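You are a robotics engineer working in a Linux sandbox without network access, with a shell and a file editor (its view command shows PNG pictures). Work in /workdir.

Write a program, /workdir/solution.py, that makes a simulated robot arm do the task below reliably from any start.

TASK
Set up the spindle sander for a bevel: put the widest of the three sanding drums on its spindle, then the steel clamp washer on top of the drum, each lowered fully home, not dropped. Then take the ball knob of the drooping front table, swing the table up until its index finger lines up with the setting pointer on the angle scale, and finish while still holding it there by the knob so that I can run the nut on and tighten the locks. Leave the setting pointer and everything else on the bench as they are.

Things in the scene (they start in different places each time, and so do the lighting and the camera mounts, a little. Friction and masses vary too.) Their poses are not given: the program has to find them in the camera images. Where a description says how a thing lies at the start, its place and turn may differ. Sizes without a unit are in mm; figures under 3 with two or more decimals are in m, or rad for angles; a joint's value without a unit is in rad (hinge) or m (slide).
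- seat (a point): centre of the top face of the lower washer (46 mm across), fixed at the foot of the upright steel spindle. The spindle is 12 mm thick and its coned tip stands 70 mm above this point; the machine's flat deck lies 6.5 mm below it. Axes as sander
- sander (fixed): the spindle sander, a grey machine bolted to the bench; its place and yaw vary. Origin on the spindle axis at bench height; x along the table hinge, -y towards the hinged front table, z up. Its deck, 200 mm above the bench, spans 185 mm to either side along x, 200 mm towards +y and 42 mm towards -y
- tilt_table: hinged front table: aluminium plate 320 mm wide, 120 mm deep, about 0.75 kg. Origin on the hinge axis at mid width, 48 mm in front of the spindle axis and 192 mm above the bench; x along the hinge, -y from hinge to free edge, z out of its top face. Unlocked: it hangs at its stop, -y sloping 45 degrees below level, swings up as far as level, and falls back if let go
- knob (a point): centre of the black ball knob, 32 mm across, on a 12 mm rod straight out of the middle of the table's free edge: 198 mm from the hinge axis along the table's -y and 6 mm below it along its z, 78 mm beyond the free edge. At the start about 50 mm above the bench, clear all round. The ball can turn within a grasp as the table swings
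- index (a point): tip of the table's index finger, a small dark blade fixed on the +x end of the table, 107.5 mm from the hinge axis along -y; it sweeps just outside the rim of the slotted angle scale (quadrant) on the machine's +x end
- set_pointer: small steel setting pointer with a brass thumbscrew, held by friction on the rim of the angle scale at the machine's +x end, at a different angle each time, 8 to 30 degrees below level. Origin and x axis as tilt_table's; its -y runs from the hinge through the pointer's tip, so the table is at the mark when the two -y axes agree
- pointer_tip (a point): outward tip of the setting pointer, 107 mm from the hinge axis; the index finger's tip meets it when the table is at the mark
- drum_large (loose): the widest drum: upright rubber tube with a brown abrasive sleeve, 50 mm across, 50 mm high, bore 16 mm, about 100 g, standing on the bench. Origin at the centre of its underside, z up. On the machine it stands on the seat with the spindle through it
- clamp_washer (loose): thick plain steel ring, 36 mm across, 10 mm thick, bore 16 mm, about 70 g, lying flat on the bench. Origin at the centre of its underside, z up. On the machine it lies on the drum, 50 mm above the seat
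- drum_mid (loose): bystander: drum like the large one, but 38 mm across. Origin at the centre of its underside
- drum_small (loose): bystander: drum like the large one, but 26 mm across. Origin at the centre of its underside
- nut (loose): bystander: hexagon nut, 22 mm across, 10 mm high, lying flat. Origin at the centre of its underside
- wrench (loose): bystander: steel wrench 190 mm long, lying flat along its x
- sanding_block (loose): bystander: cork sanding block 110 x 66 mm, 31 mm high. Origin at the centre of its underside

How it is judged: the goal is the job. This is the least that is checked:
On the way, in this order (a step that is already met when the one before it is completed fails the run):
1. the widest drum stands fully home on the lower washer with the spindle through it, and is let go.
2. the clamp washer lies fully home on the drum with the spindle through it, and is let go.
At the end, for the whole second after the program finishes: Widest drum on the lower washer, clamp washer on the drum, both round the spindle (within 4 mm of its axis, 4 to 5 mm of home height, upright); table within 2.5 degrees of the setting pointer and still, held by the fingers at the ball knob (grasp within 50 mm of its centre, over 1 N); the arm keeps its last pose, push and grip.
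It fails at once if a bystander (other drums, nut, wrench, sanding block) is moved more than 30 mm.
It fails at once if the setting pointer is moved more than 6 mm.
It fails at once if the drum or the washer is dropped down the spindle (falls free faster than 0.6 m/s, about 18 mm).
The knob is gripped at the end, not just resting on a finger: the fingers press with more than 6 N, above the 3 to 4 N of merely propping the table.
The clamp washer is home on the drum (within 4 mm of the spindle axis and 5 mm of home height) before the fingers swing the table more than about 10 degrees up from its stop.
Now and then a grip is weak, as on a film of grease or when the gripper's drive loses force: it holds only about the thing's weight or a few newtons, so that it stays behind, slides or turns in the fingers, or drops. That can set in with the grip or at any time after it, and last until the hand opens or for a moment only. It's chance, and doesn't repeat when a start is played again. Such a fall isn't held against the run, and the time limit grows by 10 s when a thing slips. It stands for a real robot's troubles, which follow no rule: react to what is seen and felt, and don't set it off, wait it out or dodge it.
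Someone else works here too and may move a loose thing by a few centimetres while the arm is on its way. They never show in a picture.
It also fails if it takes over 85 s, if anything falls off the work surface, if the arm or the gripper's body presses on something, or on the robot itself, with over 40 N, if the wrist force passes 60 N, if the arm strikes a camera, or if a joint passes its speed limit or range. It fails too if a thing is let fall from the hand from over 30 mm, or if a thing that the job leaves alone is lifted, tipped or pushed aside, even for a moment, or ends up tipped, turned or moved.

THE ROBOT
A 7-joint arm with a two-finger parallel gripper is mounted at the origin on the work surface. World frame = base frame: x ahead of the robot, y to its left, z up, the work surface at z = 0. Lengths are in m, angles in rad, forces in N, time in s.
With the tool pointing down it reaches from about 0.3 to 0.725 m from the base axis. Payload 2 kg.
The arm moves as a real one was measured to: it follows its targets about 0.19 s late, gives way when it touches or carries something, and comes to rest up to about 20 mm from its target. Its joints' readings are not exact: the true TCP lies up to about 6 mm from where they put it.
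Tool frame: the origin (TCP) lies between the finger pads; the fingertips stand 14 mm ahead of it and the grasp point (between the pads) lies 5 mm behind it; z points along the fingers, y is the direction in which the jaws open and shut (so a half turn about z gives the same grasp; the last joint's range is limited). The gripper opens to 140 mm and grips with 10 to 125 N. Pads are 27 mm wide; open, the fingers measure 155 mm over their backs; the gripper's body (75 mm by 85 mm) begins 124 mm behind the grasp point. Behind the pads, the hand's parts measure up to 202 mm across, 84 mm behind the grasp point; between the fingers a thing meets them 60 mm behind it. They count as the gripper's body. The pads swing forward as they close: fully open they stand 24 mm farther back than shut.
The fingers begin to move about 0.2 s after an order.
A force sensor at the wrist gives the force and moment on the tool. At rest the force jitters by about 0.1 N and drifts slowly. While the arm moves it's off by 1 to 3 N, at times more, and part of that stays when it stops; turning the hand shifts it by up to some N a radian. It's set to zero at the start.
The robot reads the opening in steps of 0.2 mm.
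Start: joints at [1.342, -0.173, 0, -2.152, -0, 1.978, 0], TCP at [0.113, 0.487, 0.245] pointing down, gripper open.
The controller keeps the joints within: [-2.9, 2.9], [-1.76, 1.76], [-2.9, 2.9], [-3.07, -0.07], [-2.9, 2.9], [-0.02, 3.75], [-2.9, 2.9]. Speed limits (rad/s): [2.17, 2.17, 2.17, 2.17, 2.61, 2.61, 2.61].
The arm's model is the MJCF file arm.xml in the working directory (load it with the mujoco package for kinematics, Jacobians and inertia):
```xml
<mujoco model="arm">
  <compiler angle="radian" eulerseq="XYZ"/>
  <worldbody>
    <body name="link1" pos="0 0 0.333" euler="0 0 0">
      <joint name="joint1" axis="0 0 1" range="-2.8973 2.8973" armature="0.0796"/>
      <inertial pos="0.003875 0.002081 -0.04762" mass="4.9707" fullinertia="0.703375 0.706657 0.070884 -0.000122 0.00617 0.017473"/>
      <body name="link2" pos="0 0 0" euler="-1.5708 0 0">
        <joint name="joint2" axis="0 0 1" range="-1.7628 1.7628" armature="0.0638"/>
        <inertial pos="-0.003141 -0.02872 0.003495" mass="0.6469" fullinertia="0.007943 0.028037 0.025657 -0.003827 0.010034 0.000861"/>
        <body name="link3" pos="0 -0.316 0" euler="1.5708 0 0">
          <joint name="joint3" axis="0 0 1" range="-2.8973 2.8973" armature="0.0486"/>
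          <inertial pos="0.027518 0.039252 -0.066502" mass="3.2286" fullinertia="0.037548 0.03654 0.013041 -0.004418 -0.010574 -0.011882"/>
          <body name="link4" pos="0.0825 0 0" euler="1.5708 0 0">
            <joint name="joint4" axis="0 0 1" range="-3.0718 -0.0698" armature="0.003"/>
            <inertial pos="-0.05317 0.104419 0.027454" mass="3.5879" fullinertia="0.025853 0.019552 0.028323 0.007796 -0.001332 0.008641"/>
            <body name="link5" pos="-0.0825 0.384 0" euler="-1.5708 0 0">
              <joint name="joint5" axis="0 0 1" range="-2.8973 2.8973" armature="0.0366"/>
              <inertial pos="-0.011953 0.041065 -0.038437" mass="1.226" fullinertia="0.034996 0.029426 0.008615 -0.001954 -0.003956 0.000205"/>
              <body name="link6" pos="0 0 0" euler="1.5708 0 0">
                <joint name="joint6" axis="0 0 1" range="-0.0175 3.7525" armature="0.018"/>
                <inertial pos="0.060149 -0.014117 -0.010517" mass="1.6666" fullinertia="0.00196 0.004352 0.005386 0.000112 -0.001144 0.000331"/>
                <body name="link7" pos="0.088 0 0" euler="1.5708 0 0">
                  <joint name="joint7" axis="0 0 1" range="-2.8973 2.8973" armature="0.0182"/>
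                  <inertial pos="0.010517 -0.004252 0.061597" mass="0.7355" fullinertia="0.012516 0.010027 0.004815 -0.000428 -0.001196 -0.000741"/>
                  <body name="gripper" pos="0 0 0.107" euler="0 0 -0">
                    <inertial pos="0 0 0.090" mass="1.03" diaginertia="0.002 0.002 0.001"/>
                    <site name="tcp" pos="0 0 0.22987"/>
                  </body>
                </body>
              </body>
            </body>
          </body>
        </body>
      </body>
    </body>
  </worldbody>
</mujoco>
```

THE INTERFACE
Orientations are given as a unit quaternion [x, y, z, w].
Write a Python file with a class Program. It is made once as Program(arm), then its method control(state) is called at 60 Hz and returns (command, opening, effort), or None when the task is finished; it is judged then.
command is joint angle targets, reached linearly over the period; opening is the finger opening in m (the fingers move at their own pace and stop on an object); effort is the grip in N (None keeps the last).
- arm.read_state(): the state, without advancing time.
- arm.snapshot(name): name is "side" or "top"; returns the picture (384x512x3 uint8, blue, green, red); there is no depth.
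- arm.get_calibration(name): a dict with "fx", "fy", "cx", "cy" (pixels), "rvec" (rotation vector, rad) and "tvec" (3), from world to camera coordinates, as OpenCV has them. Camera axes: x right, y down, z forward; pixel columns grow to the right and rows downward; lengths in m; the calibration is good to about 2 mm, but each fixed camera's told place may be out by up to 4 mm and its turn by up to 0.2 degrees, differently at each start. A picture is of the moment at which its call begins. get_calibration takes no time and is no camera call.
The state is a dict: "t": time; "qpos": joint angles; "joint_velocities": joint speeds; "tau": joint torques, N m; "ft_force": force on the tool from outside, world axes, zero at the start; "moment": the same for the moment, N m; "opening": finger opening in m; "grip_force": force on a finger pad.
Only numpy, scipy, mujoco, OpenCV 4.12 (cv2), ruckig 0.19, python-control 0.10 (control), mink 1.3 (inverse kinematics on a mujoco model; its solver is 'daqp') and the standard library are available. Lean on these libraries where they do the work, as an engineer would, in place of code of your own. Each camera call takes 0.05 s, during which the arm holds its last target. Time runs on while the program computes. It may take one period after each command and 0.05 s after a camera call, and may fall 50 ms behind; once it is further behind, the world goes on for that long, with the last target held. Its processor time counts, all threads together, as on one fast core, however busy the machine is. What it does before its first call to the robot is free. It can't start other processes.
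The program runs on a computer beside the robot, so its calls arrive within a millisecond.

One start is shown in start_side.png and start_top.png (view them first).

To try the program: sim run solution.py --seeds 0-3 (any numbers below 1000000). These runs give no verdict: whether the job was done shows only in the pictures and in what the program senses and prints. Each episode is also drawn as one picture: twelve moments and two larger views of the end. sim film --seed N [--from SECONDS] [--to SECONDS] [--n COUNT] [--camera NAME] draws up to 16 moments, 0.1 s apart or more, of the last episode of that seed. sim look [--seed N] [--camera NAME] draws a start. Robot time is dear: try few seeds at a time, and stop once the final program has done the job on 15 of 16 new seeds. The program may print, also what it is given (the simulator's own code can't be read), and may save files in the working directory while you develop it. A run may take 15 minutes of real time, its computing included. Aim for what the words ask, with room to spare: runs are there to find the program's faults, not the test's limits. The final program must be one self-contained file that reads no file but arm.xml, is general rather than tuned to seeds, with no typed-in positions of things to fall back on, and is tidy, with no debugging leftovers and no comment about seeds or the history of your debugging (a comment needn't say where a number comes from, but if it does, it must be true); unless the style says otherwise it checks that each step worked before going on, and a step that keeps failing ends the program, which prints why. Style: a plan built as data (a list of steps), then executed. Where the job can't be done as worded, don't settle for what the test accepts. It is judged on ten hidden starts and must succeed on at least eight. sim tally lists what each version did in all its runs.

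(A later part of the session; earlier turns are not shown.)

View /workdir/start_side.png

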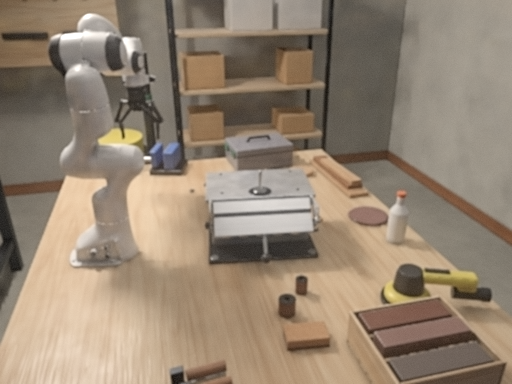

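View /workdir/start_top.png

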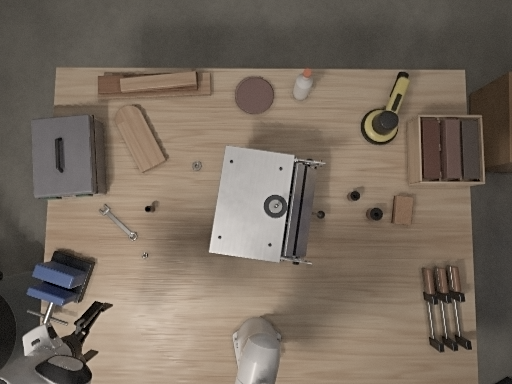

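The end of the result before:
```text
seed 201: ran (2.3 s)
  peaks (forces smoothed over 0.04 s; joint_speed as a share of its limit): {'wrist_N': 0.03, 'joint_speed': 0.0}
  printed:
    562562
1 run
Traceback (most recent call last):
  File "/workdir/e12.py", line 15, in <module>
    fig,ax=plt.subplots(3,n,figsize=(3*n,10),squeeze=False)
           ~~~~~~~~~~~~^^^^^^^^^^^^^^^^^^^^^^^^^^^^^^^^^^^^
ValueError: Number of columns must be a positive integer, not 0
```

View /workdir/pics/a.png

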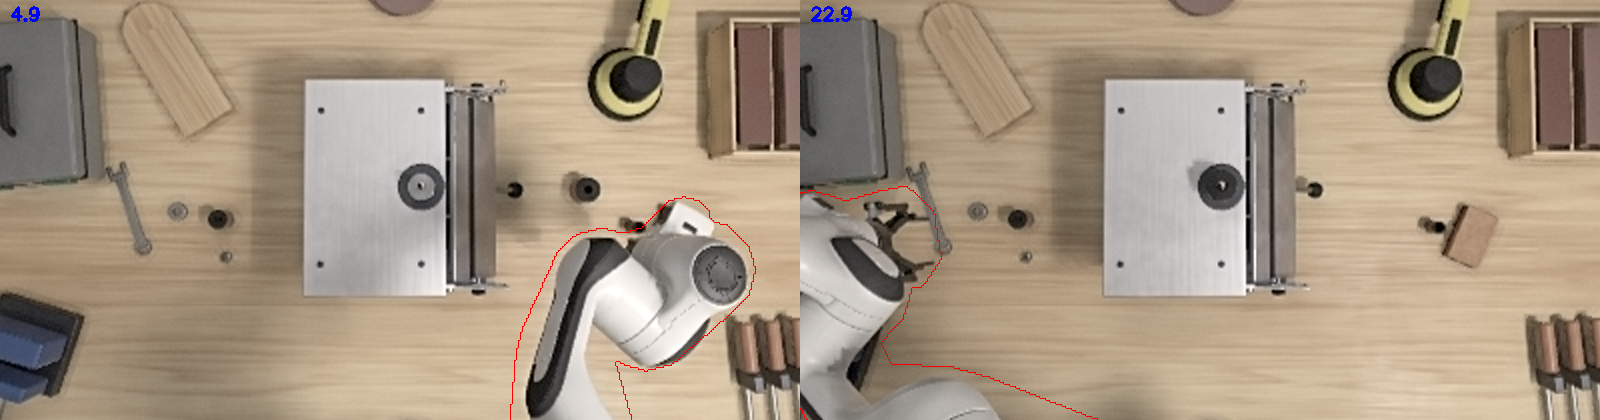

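```bash
cd /workdir && export OMP_NUM_THREADS=1 OPENBLAS_NUM_THREADS=1 && python - <<'P'
t=open('e12.py').read()
t=t.replace("red=(c[:,1]/c[:,2]<.72).mean()","red=(c[:,1]/c[:,2]).min()").replace("if red>0 or ch<.8: out.append((f,S,T,side,top,s,a,b,m,ch,red)); print(f,red,np.degrees(m),ch)","out.append((f,S,T,side,top,s,a,b,m,ch,red))")
t=t.replace("n=min(len(out),8)","out.sort(key=lambda o:o[-1]-('k201' in o[0]));print([(o[0][5:],round(float(o[-1]),2),round(o[-2],2)) for o in out[:12]]);n=6")
open('e12.py','w').write(t)
P
python e12.py
```

View /workdir/pics/a.png

```text
[('k201.pkl', 0.77, np.float64(0.88)), ('g18.pkl', 0.73, np.float64(0.98)), ('g42.pkl', 0.76, np.float64(0.94)), ('g43.pkl', 0.76, np.float64(0.99)), ('g51.pkl', 0.78, np.float64(0.99)), ('g31.pkl', 0.8, np.float64(1.0)), ('g26.pkl', 0.81, np.float64(1.0)), ('g6.pkl', 0.82, np.float64(1.0)), ('g13.pkl', 0.83, np.float64(0.99)), ('g35.pkl', 0.84, np.float64(1.0)), ('g11.pkl', 0.84, np.float64(0.88)), ('g40.pkl', 0.84, np.float64(1.0))]
```

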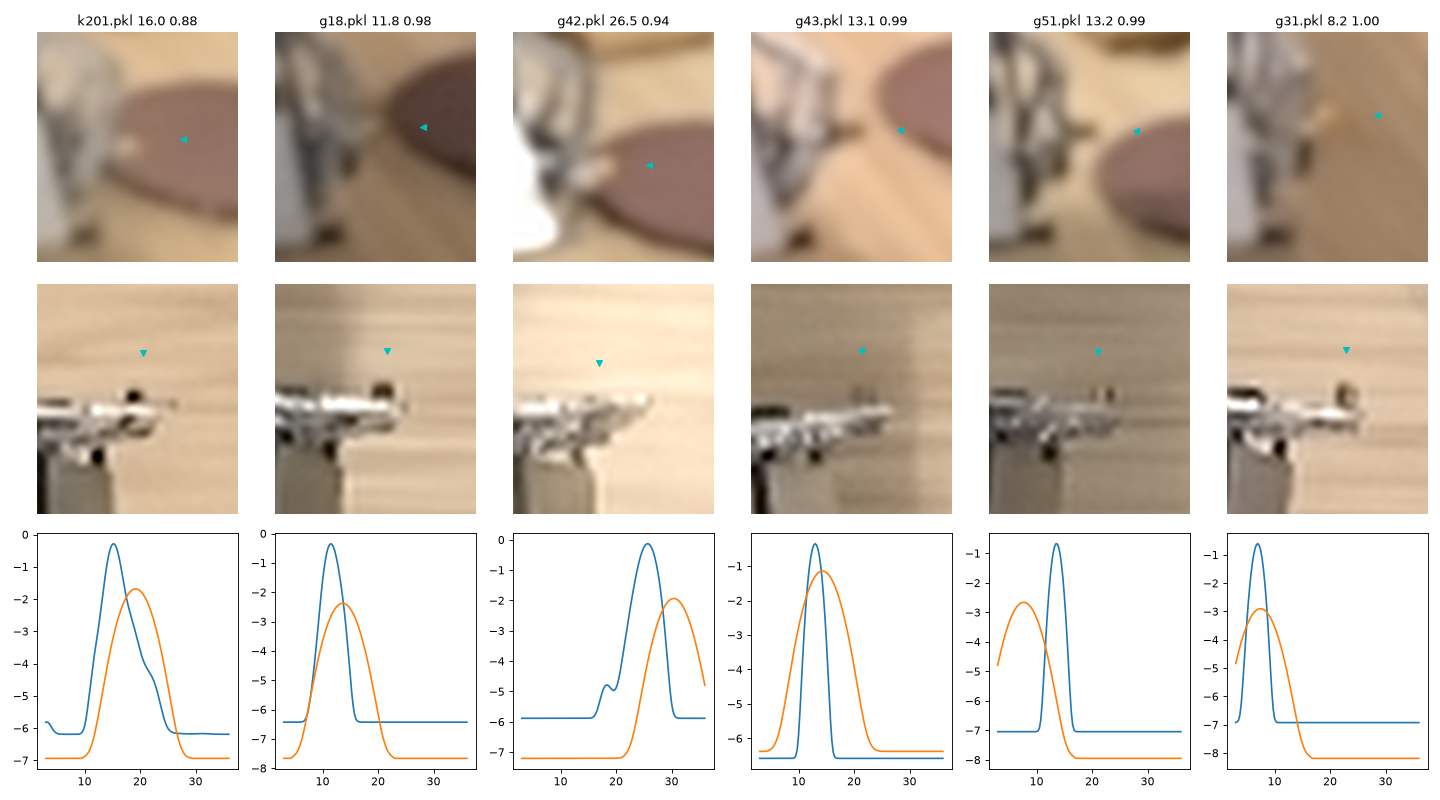

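```bash
cd /workdir && sim run solution.py --seeds 204-209 | tee -a final_logs.txt | grep -v "printed:"
```

```text
seed 204: ran (40.51 s, 0.59 s of it while the program computed)
  peaks (forces smoothed over 0.04 s; joint_speed as a share of its limit): {'wrist_N': 8.03, 'joint_speed': 0.61}
    The pointer is 23.2 degrees below level (confidence 1.00).
    The table is at 23.0 degrees by feel, 23.4 by camera; grip 59 N.
    Drum and washer are home; holding the table at the mark.
seed 205: ran (42.29 s, 0.62 s of it while the program computed)
  peaks (forces smoothed over 0.04 s; joint_speed as a share of its limit): {'wrist_N': 10.32, 'joint_speed': 0.68}; upsets: ['drum_large was moved 21 mm at 4.6 s']
    The pointer is 11.0 degrees below level (confidence 1.00).
    The table is at 10.7 degrees by feel, 11.3 by camera; grip 59 N.
    Drum and washer are home; holding the table at the mark.
seed 206: ran (53.23 s, 1.18 s of it while the program computed)
  peaks (forces smoothed over 0.04 s; joint_speed as a share of its limit): {'wrist_N': 10.69, 'joint_speed': 0.66}; upsets: ['drum_large was moved 22 mm at 3.6 s']
    26.6 s: could not feel for the spindle with the washer: the grip has gone weak.
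    The pointer is 15.8 degrees below level (confidence 0.40).
    The table is at 15.5 degrees by feel, 15.8 by camera; grip 61 N.
    Drum and washer are home; holding the table at the mark.
seed 207: ran (39.88 s, 0.62 s of it while the program computed)
  peaks (forces smoothed over 0.04 s; joint_speed as a share of its limit): {'wrist_N': 7.71, 'joint_speed': 0.47}; upsets: ['drum_large was moved 16 mm at 3.4 s']
    The pointer is 19.2 degrees below level (confidence 1.00).
    The table is at 18.9 degrees by feel, 19.2 by camera; grip 60 N.
    Drum and washer are home; holding the table at the mark.
seed 208: ran (42.31 s, 0.54 s of it while the program computed)
  peaks (forces smoothed over 0.04 s; joint_speed as a share of its limit): {'wrist_N': 11.38, 'joint_speed': 0.68}
    The pointer is 28.8 degrees below level (confidence 1.00).
    The table is at 28.6 degrees by feel, 28.0 by camera; grip 60 N.
    Drum and washer are home; holding the table at the mark.
seed 209: ran (42.55 s, 0.55 s of it while the program computed)
  peaks (forces smoothed over 0.04 s; joint_speed as a share of its limit): {'wrist_N': 9.93, 'joint_speed': 0.68}
    The pointer is 9.9 degrees below level (confidence 1.00).
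    The table is at 9.6 degrees by feel, 9.9 by camera; grip 60 N.
    Drum and washer are home; holding the table at the mark.
seed 204 drawn, picture: /workdir/pics/film_99_204.png
seed 205 drawn, picture: /workdir/pics/film_99_205.png
seed 206 drawn, picture: /workdir/pics/film_99_206.png
seed 207 drawn, picture: /workdir/pics/film_99_207.png
seed 208 drawn, picture: /workdir/pics/film_99_208.png
seed 209 drawn, picture: /workdir/pics/film_99_209.png
6 run
```

```bash
cd /workdir && export OMP_NUM_THREADS=1 OPENBLAS_NUM_THREADS=1 && sim run grab.py --seeds 206 | head -1 && mv data/h*.pkl data/k206.pkl && sed -i "s/\['data\/k201.pkl'\]+\[f'data\/g{i}.pkl' for i in range(56)\]/sys.argv[1:]/; s/;n=6/;n=len(out)/" e12.py && python e12.py data/k206.pkl data/k201.pkl data/g11.pkl
```

View /workdir/pics/a.png

View /workdir/pics/film_99_206.png

```text
seed 206: ran (2.3 s)
[('k201.pkl', 0.77, np.float64(0.88)), ('k206.pkl', 0.84, np.float64(0.71)), ('g11.pkl', 0.84, np.float64(0.88))]
```

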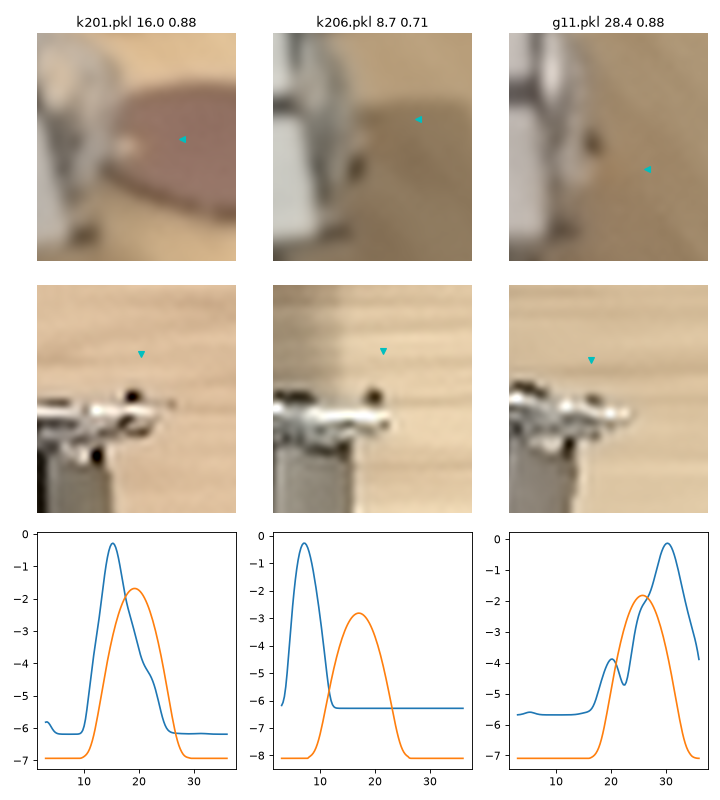

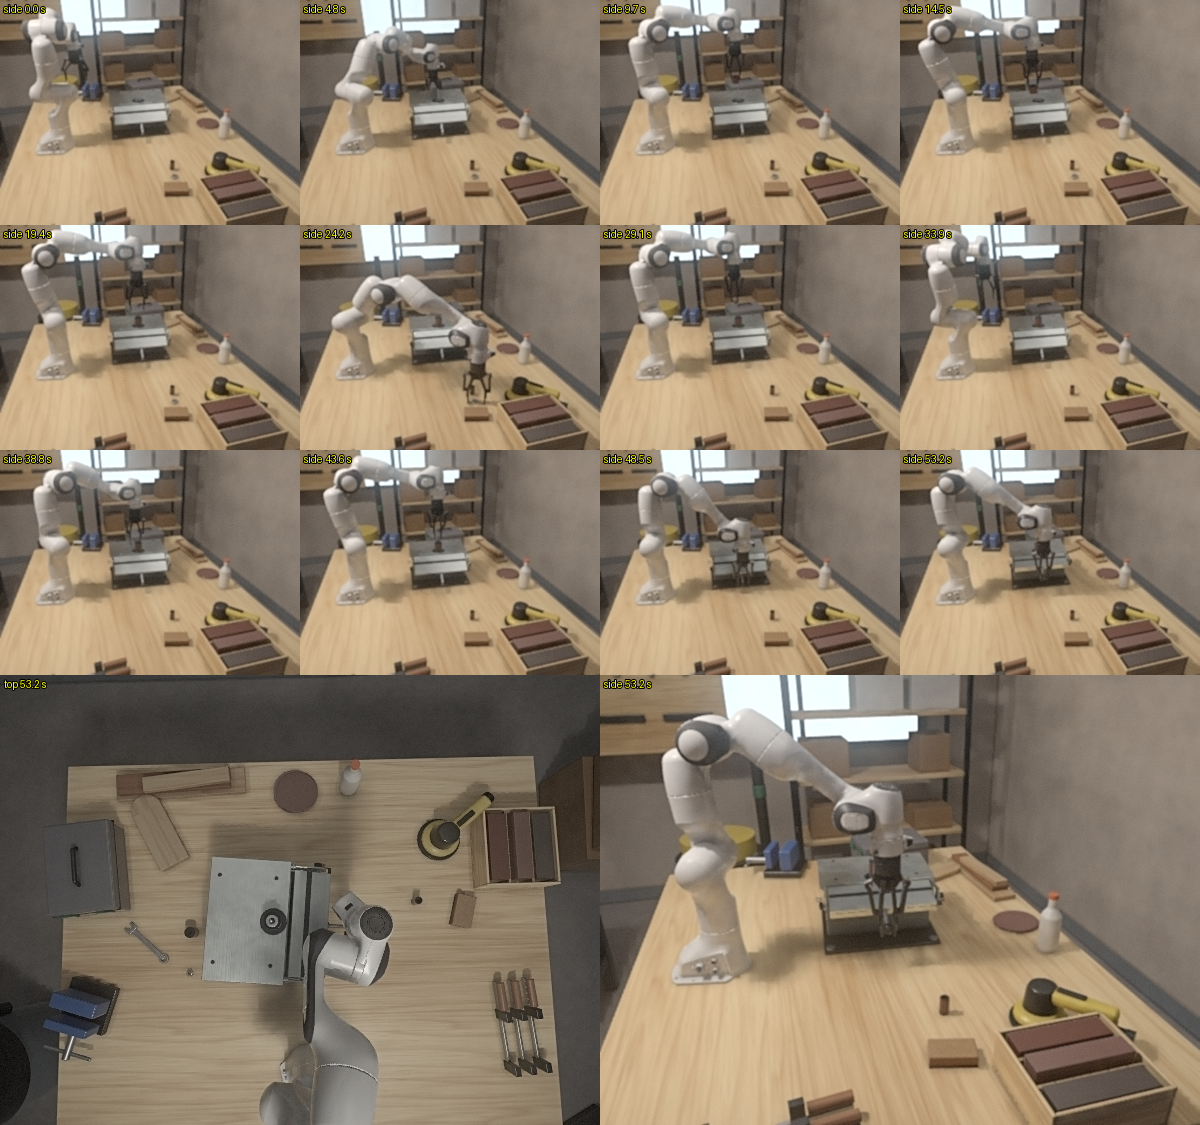

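```bash
cd /workdir && export OMP_NUM_THREADS=1 OPENBLAS_NUM_THREADS=1 && cat > e13.py <<'P'
from lib import *
import matplotlib; matplotlib.use('Agg'); import matplotlib.pyplot as plt
d=pickle.load(open(sys.argv[1],'rb'))
top,side=Camera(d['top_cal'],TOP_ZOOM),Camera(d['side_cal'])
T,S=(np.mean(d[n],0,dtype=np.float32) for n in('top','side'))
s=find_sander(top,T); align_side(side,S,s)
fig,ax=plt.subplots(2,3,figsize=(16,12))
for j,(cam,I,x) in enumerate(((side,S,.185),(top,T,.1876))):
    q=cam.project(scale_arc(s,x,.0995,np.radians(19)))[0]; x0,y0=np.round(q).astype(int)
    sub=I[y0-12:y0+13,x0-10:x0+11]; ext=(x0-10.5,x0+10.5,y0+12.5,y0-12.5)
    for i,v in enumerate((sub.mean(2),(sub[...,2]-sub[...,0])/sub.mean(2),(sub[...,1]-sub[...,0])/sub.mean(2))):
        r=v[:,10:] if j==0 else v[:14]
        ax[j,i].imshow(v,extent=ext,vmin=r.min(),vmax=r.max(),cmap='nipy_spectral' if j==0 else 'gray',interpolation='lanczos')
        for a in (8,12,16,20,24,28):
            p=cam.project(scale_arc(s,x,.0995,np.radians(a)))[0]; ax[j,i].plot(*p,'w+' if j==0 else 'r+')
plt.tight_layout(); plt.savefig('pics/a.png',dpi=70)
P
python e13.py data/k206.pkl
```

View /workdir/pics/a.png

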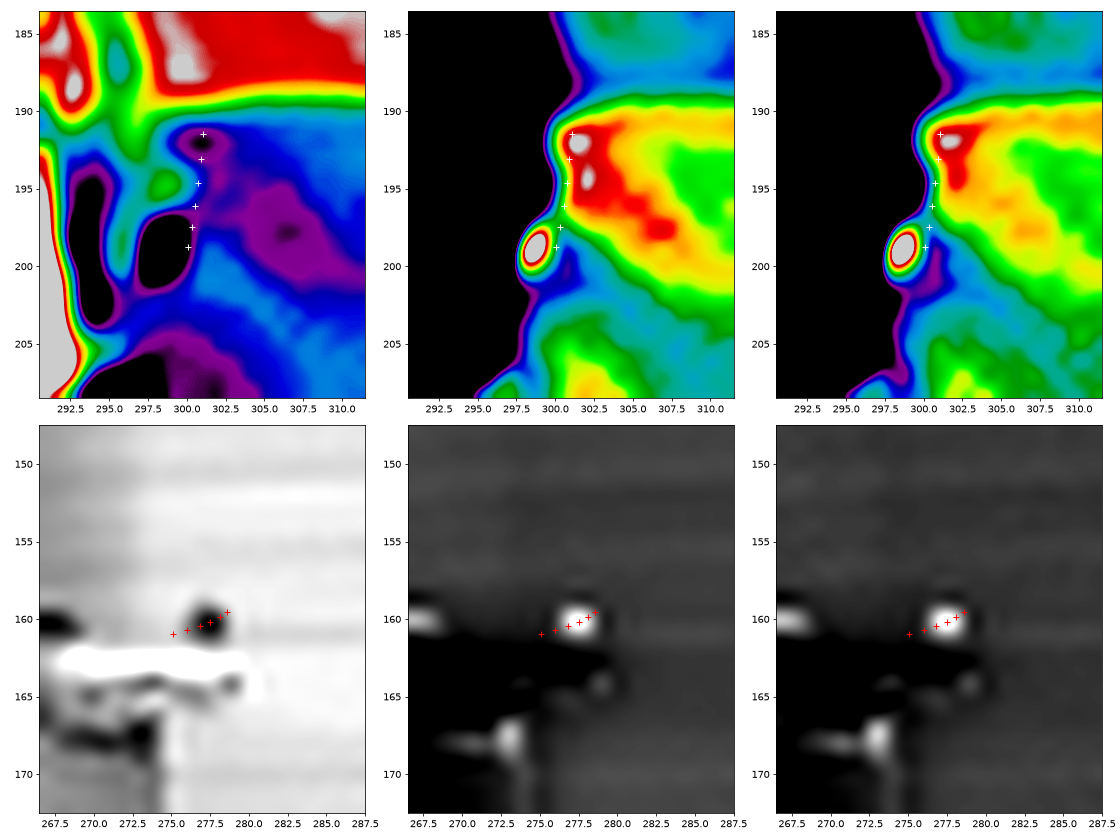

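```bash
cd /workdir && export OMP_NUM_THREADS=1 OPENBLAS_NUM_THREADS=1 && cat > e14.py <<'P'
import pickle,glob,sys
src=open('solution.py').read()
src=src.replace("    total = 0\n","    total = null = 0\n").replace("""        total = total + logsumexp(-misfit / 2, axis=0)
""","""        total = total + logsumexp(-misfit / 2, axis=0)
        null = null + logsumexp(-(((values @ whiten) ** 2).sum() / level + len(pixels) * np.log(level) + (np.log(level) / 0.7) ** 2) / 2)
""").replace("    chance = np.exp(total - total.max())\n","    return total - null\n")
exec(src)
R={}
for f in ['data/k201.pkl','data/k206.pkl']+[f'data/g{i}.pkl' for i in range(56)]:
    d=pickle.load(open(f,'rb'))
    top,side=Camera(d['top_cal'],TOP_ZOOM),Camera(d['side_cal'])
    T,S=(np.mean(d[n],0,dtype=np.float32) for n in('top','side'))
    s=find_sander(top,T); align_side(side,S,s)
    R[f[5:-4]]=(weigh_pointer(side,S,s,FROM_SIDE),weigh_pointer(top,T,s,FROM_TOP),None)
for k in [3,7,14,23,8]+list(range(100,112)):
    d=pickle.load(open(f'data/run{k}.pk','rb'))
    top,side=Camera(d['cal']['top'],TOP_ZOOM),Camera(d['cal']['side'])
    T=d['pics'][0][2].astype('f4'); SS=[p[2].astype('f4') for p in d['pics'] if p[1]=='side']
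    s=find_sander(top,T); align_side(side,SS[0],s)
    R[f'r{k}']=(weigh_pointer(side,SS[0],s,FROM_SIDE),weigh_pointer(top,T,s,FROM_TOP),weigh_pointer(side,SS[1],s,FROM_SIDE) if len(SS)>1 else None)
pickle.dump(R,open('data/R.pk','wb'))
A=np.degrees(ANGLES)
for k,(a,b,c) in sorted(R.items(),key=lambda kv:kv[1][0].max()):
    print(f"{k:5} side {A[a.argmax()]:5.1f} bf {a.max():6.1f} | top {A[b.argmax()]:5.1f} bf {b.max():6.1f} | diff {A[b.argmax()]-A[a.argmax()]:5.1f}", '' if c is None else f"| 2nd {A[c.argmax()]:5.1f} bf {c.max():6.1f}")
P
python e14.py
```

```text
g11   side  30.2 bf   -5.5 | top  25.5 bf   55.4 | diff  -4.8 
g25   side  19.0 bf   10.3 | top  20.0 bf  266.5 | diff   1.0 
r101  side  31.5 bf   12.9 | top  29.5 bf   79.8 | diff  -2.0 | 2nd  31.5 bf   15.8
k201  side  15.2 bf   14.1 | top  18.8 bf  125.8 | diff   3.5 
g0    side  29.8 bf   15.2 | top  31.8 bf   -3.1 | diff   2.0 
g8    side  17.5 bf   19.6 | top  14.3 bf  232.0 | diff  -3.2 
g14   side  20.5 bf   20.1 | top  23.0 bf   93.0 | diff   2.5 
g19   side  32.8 bf   21.6 | top  26.0 bf  102.6 | diff  -6.8 
k206  side   7.0 bf   22.4 | top  17.0 bf  175.5 | diff  10.0 
g4    side  14.3 bf   28.2 | top  17.5 bf  131.5 | diff   3.2 
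g18   side  11.5 bf   33.1 | top  13.5 bf  123.1 | diff   2.0 
g42   side  25.8 bf   33.7 | top  30.5 bf    2.0 | diff   4.8 
r8    side  17.5 bf   35.4 | top  16.5 bf  199.9 | diff  -1.0 
r14   side  20.0 bf   45.1 | top  23.0 bf   81.5 | diff   3.0 | 2nd  20.2 bf   57.7
g12   side  14.8 bf   45.1 | top  10.8 bf  163.0 | diff  -4.0 
g52   side  30.0 bf   48.2 | top  27.5 bf   59.4 | diff  -2.5 
g40   side  28.0 bf   58.7 | top  29.0 bf   20.8 | diff   1.0 
r100  side  23.0 bf   60.2 | top  20.5 bf   67.9 | diff  -2.5 | 2nd  23.2 bf   65.7
g23   side  28.8 bf   66.0 | top  28.2 bf   42.0 | diff  -0.5 
g31   side   7.0 bf   67.3 | top   7.5 bf  238.6 | diff   0.5 
g7    side  27.8 bf   67.7 | top  35.2 bf   -6.3 | diff   7.5 
r102  side  19.8 bf   70.2 | top  18.0 bf  239.4 | diff  -1.8 | 2nd  19.5 bf   81.0
g22   side  29.5 bf   81.3 | top  29.0 bf    9.1 | diff  -0.5 
r109  side  12.0 bf   81.7 | top  14.0 bf  198.0 | diff   2.0 | 2nd  12.5 bf   70.6
r7    side  29.0 bf   92.2 | top  35.2 bf   -6.3 | diff   6.2 | 2nd  28.8 bf   90.1
g26   side  19.5 bf  104.6 | top  20.5 bf  105.0 | diff   1.0 
g6    side  21.8 bf  106.8 | top  20.5 bf   65.4 | diff  -1.2 
g53   side  16.5 bf  115.5 | top  16.5 bf  155.4 | diff   0.0 
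g54   side  17.5 bf  117.1 | top  16.0 bf  112.8 | diff  -1.5 
r23   side  28.2 bf  117.4 | top  28.2 bf   43.9 | diff   0.0 | 2nd  28.0 bf   97.3
g50   side  22.2 bf  121.3 | top  22.0 bf  118.4 | diff  -0.2 
g15   side  20.5 bf  125.1 | top  19.2 bf  149.5 | diff  -1.2 
r107  side   8.5 bf  130.5 | top  10.8 bf  269.9 | diff   2.2 | 2nd  10.0 bf  105.5
g17   side  26.0 bf  132.5 | top  25.5 bf   19.2 | diff  -0.5 
g20   side   8.8 bf  133.1 | top   9.2 bf  358.7 | diff   0.5 
g45   side  26.5 bf  133.3 | top  24.8 bf   46.0 | diff  -1.8 
r111  side  10.2 bf  137.3 | top  10.0 bf  271.5 | diff  -0.2 | 2nd  10.2 bf   46.2
g2    side  24.0 bf  138.4 | top  22.0 bf  102.1 | diff  -2.0 
g28   side  19.8 bf  140.5 | top  18.5 bf  267.3 | diff  -1.2 
r105  side   8.8 bf  141.1 | top  10.2 bf  395.3 | diff   1.5 | 2nd   9.0 bf  138.5
g43   side  13.2 bf  145.0 | top  13.8 bf   30.6 | diff   0.5 
g29   side   9.2 bf  151.1 | top   7.8 bf  290.2 | diff  -1.5 
g46   side  10.5 bf  155.7 | top  12.2 bf   73.2 | diff   1.8 
g13   side  29.0 bf  158.1 | top  24.2 bf  110.3 | diff  -4.8 
g10   side  12.2 bf  163.9 | top   7.8 bf  128.9 | diff  -4.5 
g51   side  13.8 bf  166.9 | top   7.8 bf  118.3 | diff  -6.0 
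g16   side  24.8 bf  170.0 | top  27.0 bf  160.1 | diff   2.2 
g34   side  24.8 bf  173.3 | top  26.8 bf  158.5 | diff   2.0 
g27   side  27.5 bf  174.4 | top  23.8 bf   18.7 | diff  -3.8 
g35   side  10.0 bf  180.6 | top   6.0 bf  217.3 | diff  -4.0 
g49   side   9.2 bf  186.3 | top   8.8 bf  472.1 | diff  -0.5 
g47   side  16.5 bf  192.9 | top  14.5 bf  288.9 | diff  -2.0 
g39   side  24.8 bf  194.8 | top  25.5 bf   58.4 | diff   0.8 
g1    side  12.0 bf  200.7 | top  13.2 bf  190.4 | diff   1.2 
r110  side  29.2 bf  201.4 | top  25.2 bf  148.4 | diff  -4.0 | 2nd  29.0 bf  216.0
g33   side  16.0 bf  209.7 | top  15.5 bf  154.4 | diff  -0.5 
g30   side  26.3 bf  211.4 | top  27.5 bf   45.0 | diff   1.2 
g37   side  16.0 bf  213.4 | top  16.2 bf   75.6 | diff   0.2 
g36   side  18.2 bf  216.3 | top  19.2 bf  106.8 | diff   1.0 
r104  side  13.5 bf  231.1 | top  14.5 bf  238.1 | diff   1.0 | 2nd  13.2 bf  213.0
g44   side  27.5 bf  235.6 | top  25.8 bf   45.3 | diff  -1.8 
r108  side  10.8 bf  247.1 | top  10.0 bf  510.6 | diff  -0.8 | 2nd  11.2 bf  257.8
g21   side  30.0 bf  253.9 | top  28.5 bf  146.4 | diff  -1.5 
g55   side  12.8 bf  255.1 | top  11.5 bf   60.1 | diff  -1.2 
g41   side  15.0 bf  265.1 | top  14.0 bf  185.2 | diff  -1.0 
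g9    side  30.2 bf  271.4 | top  27.0 bf   47.0 | diff  -3.2 
g38   side   9.2 bf  276.2 | top  10.0 bf  158.9 | diff   0.8 
g24   side  20.2 bf  277.8 | top  20.8 bf  169.7 | diff   0.5 
g48   side  29.8 bf  285.6 | top  26.0 bf  228.3 | diff  -3.8 
g3    side  20.0 bf  289.6 | top  16.2 bf  110.5 | diff  -3.8 
r103  side  11.8 bf  297.1 | top  11.8 bf  146.1 | diff   0.0 | 2nd  12.2 bf  278.4
g5    side  16.2 bf  316.1 | top  15.2 bf  164.9 | diff  -1.0 
r106  side  10.5 bf  333.3 | top   7.0 bf  210.7 | diff  -3.5 | 2nd  10.2 bf  339.9
r3    side  20.0 bf  344.9 | top  16.2 bf  108.0 | diff  -3.8 | 2nd  20.0 bf  332.3
g32   side  19.8 bf  354.5 | top  16.5 bf  121.8 | diff  -3.2
```

```bash
cd /workdir && export OMP_NUM_THREADS=1 OPENBLAS_NUM_THREADS=1 && cat > e15.py <<'P'
import pickle
exec(open('solution.py').read())
R=pickle.load(open('data/R.pk','rb'))
def w(total,err,scale):
    chance=np.exp(total-total.max()); width=np.radians(err)/(ANGLES[1]-ANGLES[0])
    fl=0.03 if scale is None else 0.001+np.exp(-total.max()/scale)
    return np.log(gaussian_filter1d(chance,width,mode='constant')+fl*chance.mean())
for k,(a,b,c) in sorted(R.items(),key=lambda kv:kv[1][0].max()):
    c=a if c is None else c
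    r=[]
    for sc,ws,wt in ((None,.6,.8),(20,.6,.8),(20,.5,.9),(12,.5,.9)):
        m,ch=pointer_angle(ws*(w(a,.66,sc)+w(c,.66,sc))+wt*w(b,2.24,sc)); r.append((np.degrees(m),ch))
    if a.max()<70 or np.ptp([x[0] for x in r])>.3: print(f"{k:5} {np.degrees(ANGLES[a.argmax()]):5.1f} {a.max():4.0f} {np.degrees(ANGLES[b.argmax()]):5.1f} {b.max():4.0f} |",*[f"{m:5.1f} ({c:.2f})" for m,c in r])
P
python e15.py
```

```text
g11    30.2   -6  25.5   55 |  28.4 (0.88)  28.2 (0.69)  27.8 (0.65)  27.5 (0.65)
g25    19.0   10  20.0  267 |  19.2 (0.94)  19.2 (0.91)  19.3 (0.89)  19.3 (0.90)
r101   31.5   13  29.5   80 |  29.5 (1.00)  29.1 (0.95)  29.0 (0.95)  29.2 (0.97)
k201   15.2   14  18.8  126 |  16.0 (0.88)  16.1 (0.80)  16.3 (0.74)  16.3 (0.77)
g0     29.8   15  31.8   -3 |  29.3 (1.00)  29.2 (0.93)  29.2 (0.89)  29.2 (0.92)
g8     17.5   20  14.3  232 |  17.3 (1.00)  17.3 (0.95)  17.2 (0.91)  17.2 (0.94)
g14    20.5   20  23.0   93 |  20.6 (1.00)  20.6 (0.97)  20.7 (0.94)  20.7 (0.96)
g19    32.8   22  26.0  103 |  28.9 (0.99)  28.7 (0.89)  28.6 (0.84)  28.7 (0.91)
k206    7.0   22  17.0  176 |   8.7 (0.71)  17.0 (0.58)  17.0 (0.62)  17.0 (0.61)
g4     14.3   28  17.5  131 |  14.7 (0.98)  14.7 (0.96)  14.8 (0.93)  14.8 (0.96)
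g18    11.5   33  13.5  123 |  11.8 (0.98)  11.9 (0.97)  11.9 (0.95)  11.9 (0.96)
g42    25.8   34  30.5    2 |  26.5 (0.94)  26.1 (0.86)  26.3 (0.81)  26.3 (0.85)
r8     17.5   35  16.5  200 |  17.4 (1.00)  17.4 (0.99)  17.3 (0.98)  17.3 (0.99)
r14    20.0   45  23.0   81 |  20.3 (1.00)  20.4 (0.99)  20.4 (0.98)  20.4 (0.99)
g12    14.8   45  10.8  163 |  13.8 (0.98)  13.8 (0.97)  13.7 (0.95)  13.7 (0.97)
g52    30.0   48  27.5   59 |  29.2 (1.00)  29.2 (0.99)  29.1 (0.98)  29.1 (1.00)
g40    28.0   59  29.0   21 |  28.0 (1.00)  28.0 (1.00)  28.0 (0.99)  28.0 (1.00)
r100   23.0   60  20.5   68 |  22.8 (0.99)  22.8 (0.99)  22.7 (0.98)  22.7 (0.99)
g23    28.8   66  28.2   42 |  28.8 (1.00)  28.8 (1.00)  28.8 (1.00)  28.8 (1.00)
g31     7.0   67   7.5  239 |   8.2 (1.00)   8.2 (1.00)   8.3 (1.00)   8.2 (1.00)
g7     27.8   68  35.2   -6 |  28.4 (0.99)  28.3 (0.99)  28.3 (0.98)  28.3 (0.99)
r3     20.0  345  16.2  108 |  18.7 (0.77)  18.7 (0.77)  18.2 (0.75)  18.1 (0.75)
```

```bash
cd /workdir && export OMP_NUM_THREADS=1 OPENBLAS_NUM_THREADS=1 && python - <<'P'
import pickle,numpy as np
np.set_printoptions(precision=1,suppress=True,linewidth=200)
R=pickle.load(open('data/R.pk','rb')); A=np.arange(3,36.01,.25)
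for k in ('r3','g3'):
    for v in R[k]:
        if v is not None: print(k,A[v.argmax()],v.max(),(v-v.max())[40:80:2])
print(A[40:80:2])
d=pickle.load(open('data/run3.pk','rb')); print([(round(p[0],1),p[1]) for p in d['pics']],np.degrees(d['job']['mark']))
P
```

```text
r3 20.0 344.8860097929706 [-259.6 -224.  -174.9 -116.   -57.3  -17.1   -3.1   -3.9   -7.4   -9.7  -11.4  -12.4   -9.8   -3.4    0.   -14.3  -56.2 -114.  -169.6 -214.8]
r3 16.25 108.04231160503888 [-48.8 -49.8 -45.  -33.6 -17.4  -4.9  -0.3  -0.5  -2.5  -4.   -6.7 -42.3 -83.8 -82.  -75.9 -72.5 -70.6 -69.8 -73.  -97.3]
r3 20.0 332.3411335095799 [-256.8 -224.3 -178.3 -121.7  -63.1  -19.5   -1.8   -0.9   -4.3   -7.    -8.8   -9.9   -8.3   -3.1    0.   -11.9  -49.3 -104.6 -159.6 -205.2]
g3 20.0 289.58172670042586 [-220.2 -191.  -150.2 -102.2  -55.5  -23.3  -10.8  -10.9  -15.   -18.6  -20.8  -20.6  -16.3   -7.6    0.    -5.9  -35.3  -81.5 -129.  -168.9]
g3 16.25 110.50975751555912 [-50.7 -51.7 -47.4 -36.2 -19.4  -5.6  -0.4  -0.5  -2.8  -4.9  -7.6 -38.6 -84.4 -84.4 -77.9 -74.2 -72.3 -71.6 -74.4 -96.7]
[13.  13.5 14.  14.5 15.  15.5 16.  16.5 17.  17.5 18.  18.5 19.  19.5 20.  20.5 21.  21.5 22.  22.5]
[(0.1, 'top'), (0.1, 'side'), (4.8, 'top'), (22.2, 'top'), (34.9, 'side'), (34.9, 'top'), (39.7, 'side')] 19.551698706411166
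```

```bash
cd /workdir && export OMP_NUM_THREADS=1 OPENBLAS_NUM_THREADS=1 && cat > e16.py <<'P'
from lib import *
import matplotlib; matplotlib.use('Agg'); import matplotlib.pyplot as plt
R=pickle.load(open('data/R.pk','rb')); A=np.degrees(ANGLES)
ks=[k for k,(a,b,c) in R.items() if abs(A[a.argmax()]-A[b.argmax()])>2.9 and a.max()>25 and b.max()>15 and k!='r3']
print(ks); n=8; rows=-(-len(ks)//n)
fig,ax=plt.subplots(3*rows,n,figsize=(2.6*n,7.5*rows),squeeze=False)
for i,k in enumerate(ks):
    if k[0]=='r':
        d=run(k[1:]); cal=d['cal']; T=d['pics'][0][2].astype('f4'); S=d['pics'][1][2].astype('f4')
    else:
        d=pickle.load(open(f'data/{k}.pkl','rb')); cal={n:d[n+'_cal'] for n in('top','side')}; T,S=(np.mean(d[n],0,dtype=np.float32) for n in('top','side'))
    top,side=Camera(cal['top'],TOP_ZOOM),Camera(cal['side']); s=find_sander(top,T); align_side(side,S,s)
    a,b,_=R[k]; r0,c0=3*(i//n),i%n
    for j,(cam,I,x) in enumerate(((side,S,.185),(top,T,.1876))):
        q=cam.project(scale_arc(s,x,.0995,ANGLES[a.argmax()]))[0]; X=ax[r0+j,c0]
        x0,y0=q.astype(int); X.imshow(np.clip(I[...,::-1]/I[y0-6:y0+7,x0-3:x0+7].max(),0,1),interpolation='lanczos'); X.set_xlim(q[0]-7,q[0]+7); X.set_ylim(q[1]+7,q[1]-7); X.axis('off')
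        for v,col in ((a,'c'),(b,'r')):
            p=cam.project(scale_arc(s,x,.0995,ANGLES[v.argmax()]))[0]; X.plot(*(p+([4.5,0] if j==0 else [0,-3])),col+('<' if j==0 else 'v'))
    ax[r0,c0].set_title(f'{k} {A[a.argmax()]:.1f} {A[b.argmax()]:.1f}')
    X=ax[r0+2,c0]; X.plot(A,a-a.max(),'c',A,b-b.max(),'r'); X.set_ylim(-60,2); X.set_xlim(A[a.argmax()]-9,A[a.argmax()]+9)
plt.tight_layout(); plt.savefig('pics/a.png',dpi=85)
P
python e16.py
```

View /workdir/pics/a.png

```text
['g3', 'g4', 'g9', 'g10', 'g12', 'g13', 'g27', 'g32', 'g35', 'g48', 'g51', 'r14', 'r106', 'r110']
```

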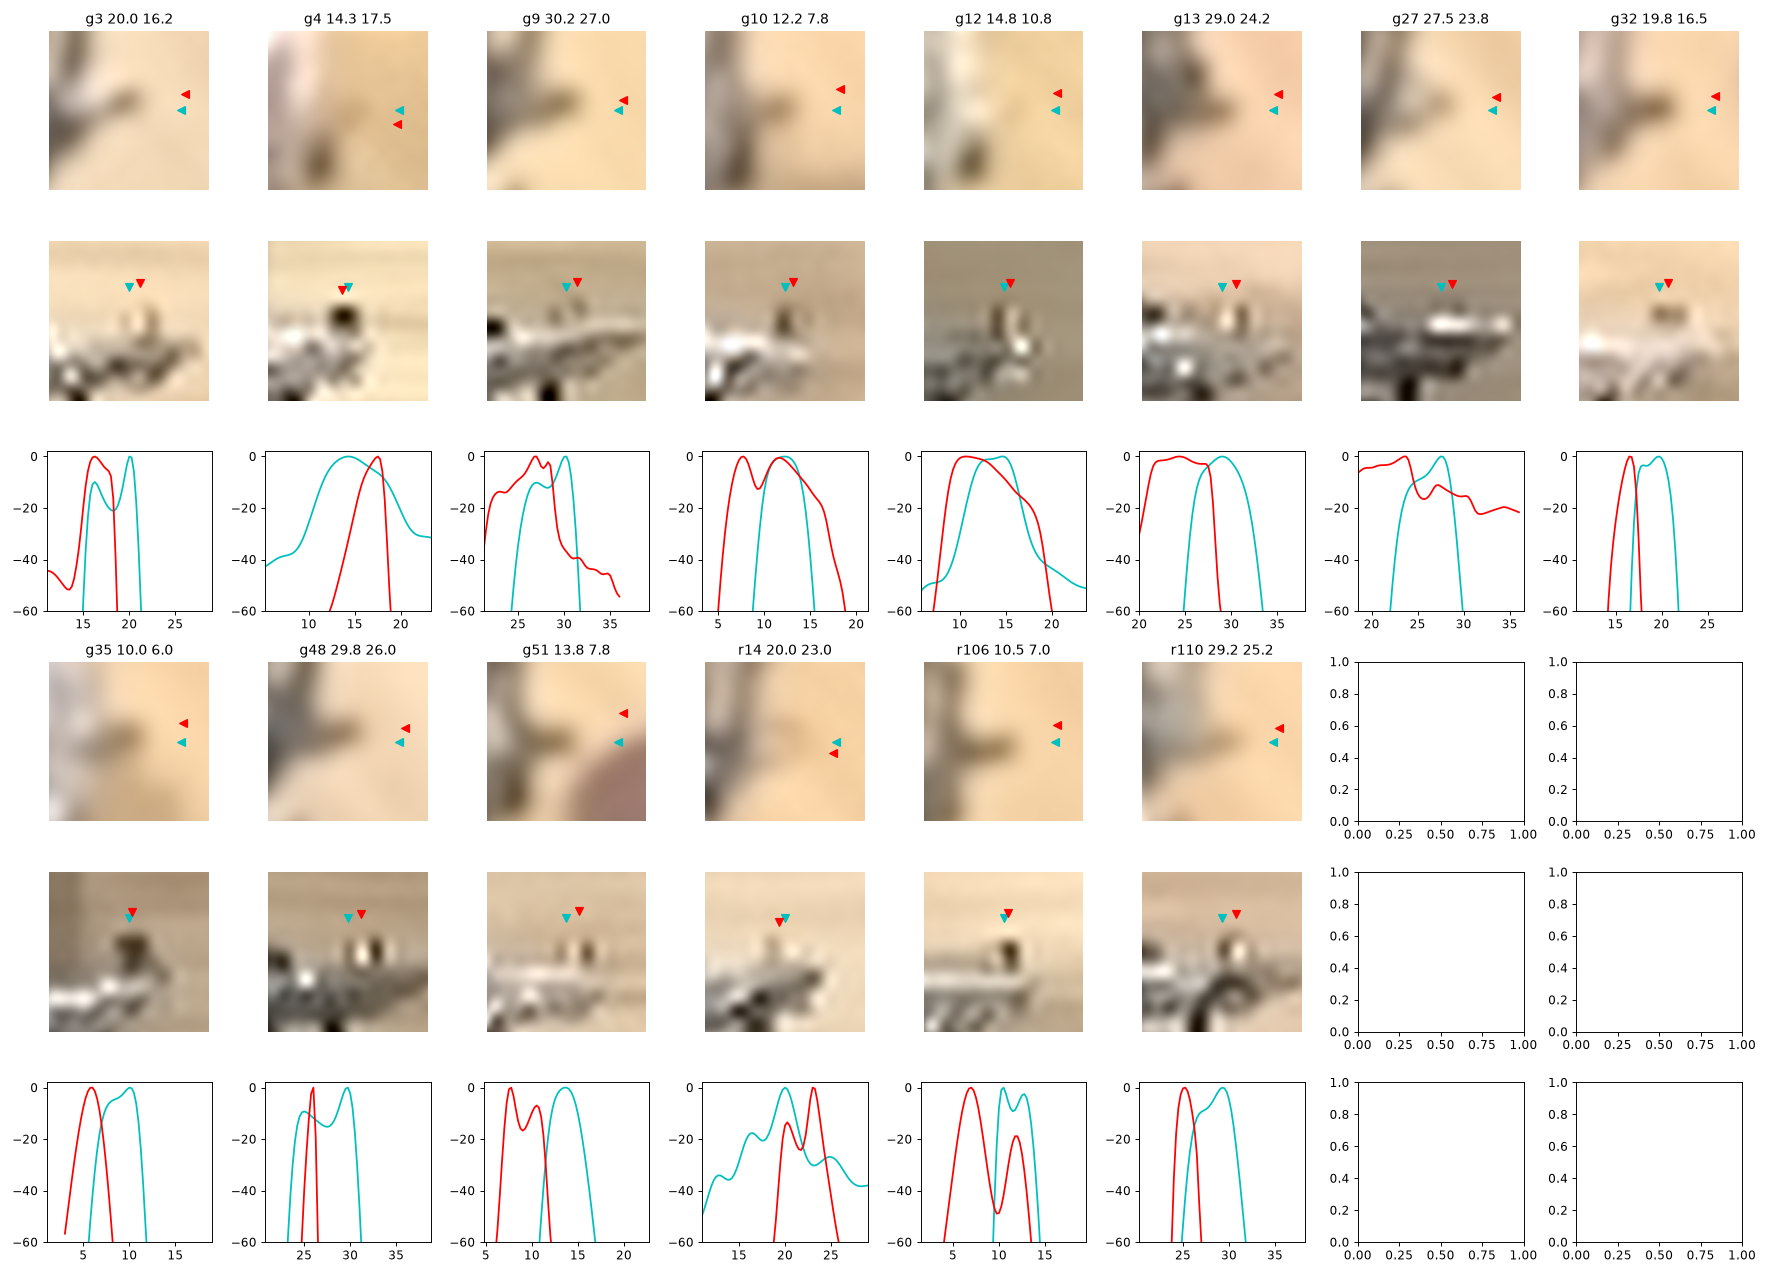

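```bash
cd /workdir && export OMP_NUM_THREADS=1 OPENBLAS_NUM_THREADS=1 && cat > prep3.py <<'P'
from lib import *
D={}
for k in ['k201','k206']+[f'g{i}' for i in range(56)]+[f'r{i}' for i in range(100,112)]:
    S2=None
    if k[0]=='r':
        d=run(k[1:]); cal=d['cal']; T=d['pics'][0][2].astype('f4'); SS=[p[2].astype('f4') for p in d['pics'] if p[1]=='side']; S=SS[0]; S2=SS[1]; T2=[p[2].astype('f4') for p in d['pics'] if p[1]=='top']
    else:
        d=pickle.load(open(f'data/{k}.pkl','rb')); cal={n:d[n+'_cal'] for n in('top','side')}; T,S=(np.mean(d[n],0,dtype=np.float32) for n in('top','side'))
    top,side=Camera(cal['top'],TOP_ZOOM),Camera(cal['side']); s=find_sander(top,T); align_side(side,S,s)
    D[k]=dict(T=T.astype('f2'),S=S.astype('f2'),S2=None if S2 is None else S2.astype('f2'),cal=cal,centre=side.centre,pose=(*s.origin[:2],s.yaw))
pickle.dump(D,open('data/D.pk','wb'))
P
python prep3.py && cat > e17.py <<'P'
import pickle,dataclasses
src=open('solution.py').read()
src=src.replace("    total = 0\n","    total = null = 0\n").replace("""        total = total + logsumexp(-misfit / 2, axis=0)
""","""        total = total + logsumexp(-misfit / 2, axis=0)
        null = null + logsumexp(-(((values @ whiten) ** 2).sum() / level + len(pixels) * np.log(level) + (np.log(level) / 0.7) ** 2) / 2)
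""").replace("    chance = np.exp(total - total.max())\n","    return total - null\n")
exec(src)
D=pickle.load(open('data/D.pk','rb')); A=np.degrees(ANGLES)
def load(k):
    d=D[k]; top,side=Camera(d['cal']['top'],TOP_ZOOM),Camera(d['cal']['side']); side.centre=d['centre']
    return top,side,d['T'].astype('f4'),d['S'].astype('f4'),Sander(*d['pose'])
def sharp(I):
    g=I.mean(2); G=lambda s:cv2.GaussianBlur(g,(0,0),s); e=lambda a:np.hypot(*np.gradient(a))
    a,b=e(g),e(G(1.5)); m=b>np.percentile(b,98); return np.percentile(a[m]/b[m],80)
if __name__=='__main__':
  rows=[]
  for k in D:
    top,side,T,S,s=load(k); r=[]
    for f in (.7,.8,.9,1,1.1,1.25):
        L=FROM_SIDE; sc=lambda b:(*b[:2],b[2],b[3]*f)
        r.append(weigh_pointer(side,S,s,dataclasses.replace(L,screw=sc(L.screw),body=sc(L.body))))
    b=weigh_pointer(top,T,s,FROM_TOP)
    rows.append((sharp(S),sharp(T),k,[x.max() for x in r],[A[x.argmax()] for x in r],A[b.argmax()],b.max()))
  for sh,st,k,bf,an,tb,tbf in sorted(rows):
    if max(bf)>50: print(f"{sh:.2f} {st:.2f} {k:5}",*[f"{v-max(bf):5.0f}" for v in bf],f"({max(bf):4.0f}) |",*[f"{v:5.1f}" for v in an],f"| top {tb:5.1f} {tbf:4.0f}")
P
python e17.py
```

```text
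1.75 2.51 r111    -12    -6    -1     0    -2    -3 ( 137) |  11.5  11.0  10.5  10.2   9.8  11.8 | top  10.0  272
1.76 2.49 g29      -4     0    -1    -4    -9   -28 ( 155) |  10.2  10.0   9.8   9.2   9.0   8.8 | top   7.8  290
1.76 2.48 g7       -4    -1     0    -0    -2    -6 (  68) |  28.2  28.5  28.5  27.8  27.5  27.5 | top  35.2   -6
1.77 2.44 g22      -6    -4    -2    -0     0    -4 (  82) |  30.5  30.5  30.0  29.5  29.5  29.5 | top  29.0    9
1.78 2.55 g50     -14    -8    -5    -2     0    -2 ( 122) |  22.2  22.0  21.8  22.2  22.2  22.0 | top  22.0  118
1.78 2.48 g2      -11    -4    -1    -0     0    -7 ( 138) |  23.0  23.0  22.8  24.0  24.0  23.5 | top  22.0  102
1.78 2.52 g27     -21   -13    -8     0    -1    -7 ( 174) |  25.5  25.8  27.0  27.5  27.8  25.8 | top  23.8   19
1.78 2.58 g28     -14   -14    -1     0   -10   -34 ( 141) |  23.2  20.2  20.0  19.8  19.2  18.5 | top  18.5  267
1.79 2.53 g31     -13    -8    -3     0    -1    -9 (  67) |   7.5   7.5   7.3   7.0   7.0   5.0 | top   7.5  239
1.79 2.46 g36     -11   -14    -5     0   -12   -53 ( 210) |  22.0  22.2  18.8  18.2  17.8  17.2 | top  19.2  107
1.79 2.43 g21     -29   -12    -1     0   -13   -56 ( 254) |  31.0  30.8  30.5  30.0  30.0  29.8 | top  28.5  146
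1.79 2.42 r109    -13    -9    -7    -5    -1     0 (  87) |  13.0  13.0  13.2  12.0  11.5  11.5 | top  14.0  198
1.79 2.47 r105     -4    -2    -1     0    -7   -26 ( 141) |  10.2  10.2   9.2   8.8   9.0   9.5 | top  10.2  395
1.79 2.60 g26     -19   -11    -4    -0     0    -6 ( 105) |  20.2  20.0  19.8  19.5  19.2  19.0 | top  20.5  105
1.79 2.44 r107    -10    -3    -2    -2     0    -5 ( 132) |   9.8   9.8  10.0   8.5   8.5   8.5 | top  10.8  270
1.80 2.49 g45     -19    -7    -1     0    -3    -8 ( 131) |  25.2  25.5  26.0  26.5  25.0  24.5 | top  24.8   46
1.80 2.48 r104    -44   -34   -18    -4     0   -11 ( 235) |  14.5  14.3  13.8  13.5  14.0  14.3 | top  14.5  238
1.80 2.50 g20      -3    -1    -1     0    -3   -12 ( 133) |  10.2  10.0   9.2   8.8   8.5   9.8 | top   9.2  359
1.80 2.55 g55     -20    -5     0    -2    -6   -28 ( 255) |  12.8  12.5  12.5  12.8  13.2  13.2 | top  11.5   60
1.80 2.40 g44     -32   -17    -5     0    -1   -21 ( 232) |  26.0  25.8  28.0  27.5  27.2  26.8 | top  25.8   45
1.80 2.58 g46     -29   -11    -2     0    -1    -8 ( 155) |  11.0  10.8  10.8  10.5  10.2  12.0 | top  12.2   73
1.80 2.37 g47     -11    -7    -3     0    -1   -20 ( 189) |  16.2  16.5  17.2  16.5  16.5  16.5 | top  14.5  289
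1.80 2.50 r106    -22    -3     0    -3   -16   -75 ( 337) |  12.0  12.0  11.8  10.5   9.8  12.5 | top   7.0  211
1.80 2.48 g3        0    -0    -5   -14   -41  -103 ( 303) |  18.2  17.8  19.5  20.0  20.5  21.2 | top  16.2  111
1.80 2.43 g51     -20    -8    -1     0    -1    -6 ( 165) |  14.0  13.8  13.8  13.8  14.3  14.5 | top   7.8  118
1.80 2.53 g40     -14    -9    -5    -2     0    -1 (  59) |  28.0  28.0  28.0  28.0  27.5  27.0 | top  29.0   21
1.80 2.53 g35     -22   -11    -3     0    -0    -4 ( 178) |   8.8   9.0   9.5  10.0   7.8   7.8 | top   6.0  217
1.80 2.42 r103    -29   -12    -3     0   -11   -55 ( 297) |  10.8  10.8  11.0  11.8  11.8  11.5 | top  11.8  146
1.81 2.66 g16     -33   -13     0    -0   -10   -33 ( 170) |  25.8  25.2  25.0  24.8  25.0  25.0 | top  27.0  160
1.81 2.57 g13     -18    -8    -2     0    -2   -15 ( 158) |  29.8  29.5  29.0  29.0  29.0  28.8 | top  24.2  110
1.81 2.52 g48     -31   -19   -10    -6     0   -43 ( 285) |  26.8  26.5  25.8  29.8  30.0  27.5 | top  26.0  228
1.81 2.46 g17      -6    -2    -1     0    -1   -15 ( 133) |  27.0  27.2  27.0  26.0  25.8  25.8 | top  25.5   19
1.81 2.51 g1      -20    -8    -2    -1     0   -12 ( 202) |  12.8  12.8  12.5  12.0  14.3  14.3 | top  13.2  190
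1.81 2.42 r108    -23   -33    -7     0    -8   -43 ( 247) |  12.8  12.8  10.5  10.8  11.2  11.8 | top  10.0  511
1.81 2.47 g5      -23   -10    -3     0    -5   -33 ( 316) |  17.0  17.0  16.8  16.2  16.8  16.8 | top  15.2  165
1.81 2.62 g32     -47   -20    -5     0    -1   -29 ( 353) |  18.8  18.8  18.5  19.8  19.5  19.5 | top  16.5  122
1.82 2.60 g6      -14    -7    -2    -0     0    -4 ( 107) |  22.2  22.0  21.8  21.8  21.8  22.0 | top  20.5   65
1.82 2.61 g15     -23   -10    -0     0    -7   -27 ( 125) |  25.0  22.0  21.5  20.5  23.0  23.2 | top  19.2  149
1.82 2.50 g38     -40   -32    -4     0   -11   -65 ( 274) |   7.8   9.8  10.2   9.2   9.0   8.8 | top  10.0  159
1.82 2.61 g30     -30    -7     0    -3    -9    -6 ( 208) |  27.0  26.8  26.5  26.3  25.8  28.0 | top  27.5   45
1.82 2.42 g9      -28   -14   -12    -3     0   -33 ( 274) |  28.2  28.2  28.0  30.2  30.5  28.5 | top  27.0   47
1.82 2.56 g33     -27   -13    -4     0    -1   -15 ( 209) |  17.0  16.8  16.5  16.2  17.5  17.5 | top  15.5  154
1.82 2.51 g43     -24   -15    -7    -1     0    -4 ( 145) |  14.0  13.8  13.2  13.2  13.5  13.8 | top  13.8   31
1.82 2.47 g49     -43   -22    -5     0   -10   -48 ( 186) |   9.8   9.8   9.5   9.2   9.2   9.2 | top   8.8  472
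1.83 2.59 r110    -24   -12    -5    -0     0   -14 ( 202) |  29.5  29.0  29.0  29.2  29.2  29.0 | top  25.2  148
1.83 2.55 g10     -13    -6    -1     0    -2   -14 ( 164) |  11.8  11.8  11.8  12.2  13.8  11.0 | top   7.8  129
1.83 2.56 r100    -14   -11   -10    -4     0    -3 (  65) |  21.5  21.2  21.2  23.0  22.8  21.8 | top  20.5   68
1.83 2.51 g23      -6    -6    -1     0    -2   -14 (  66) |  34.2  30.8  30.2  28.8  32.5  32.5 | top  28.2   42
1.84 2.56 g54     -17   -12    -8    -3     0    -2 ( 121) |  18.5  18.5  17.8  17.5  17.5  18.0 | top  16.0  113
1.84 2.50 g24     -37   -22   -10    -1     0   -12 ( 279) |  21.0  21.0  20.5  20.2  20.5  20.8 | top  20.8  170
1.85 2.54 g37     -19    -6     0    -2    -6   -27 ( 213) |  17.5  17.5  16.8  16.0  19.0  19.0 | top  16.2   76
1.85 2.53 g34     -29   -16    -6     0   -10   -51 ( 167) |  26.0  26.5  25.0  24.8  24.5  24.2 | top  26.8  158
1.85 2.41 r102    -21   -13    -5     0    -4   -19 (  70) |  20.0  19.8  19.8  19.8  19.5  24.0 | top  18.0  239
1.85 2.43 g41    -102   -62   -17     0   -11   -56 ( 263) |  18.8  15.8  15.5  15.0  14.3  13.8 | top  14.0  185
1.86 2.59 g39     -35   -36   -13     0    -0   -31 ( 189) |  23.0  23.2  24.8  24.5  24.0  23.5 | top  25.5   58
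1.88 2.66 g53     -24    -9     0    -1   -15   -45 ( 115) |  16.0  16.2  16.5  16.5  16.5  16.5 | top  16.5  155
```

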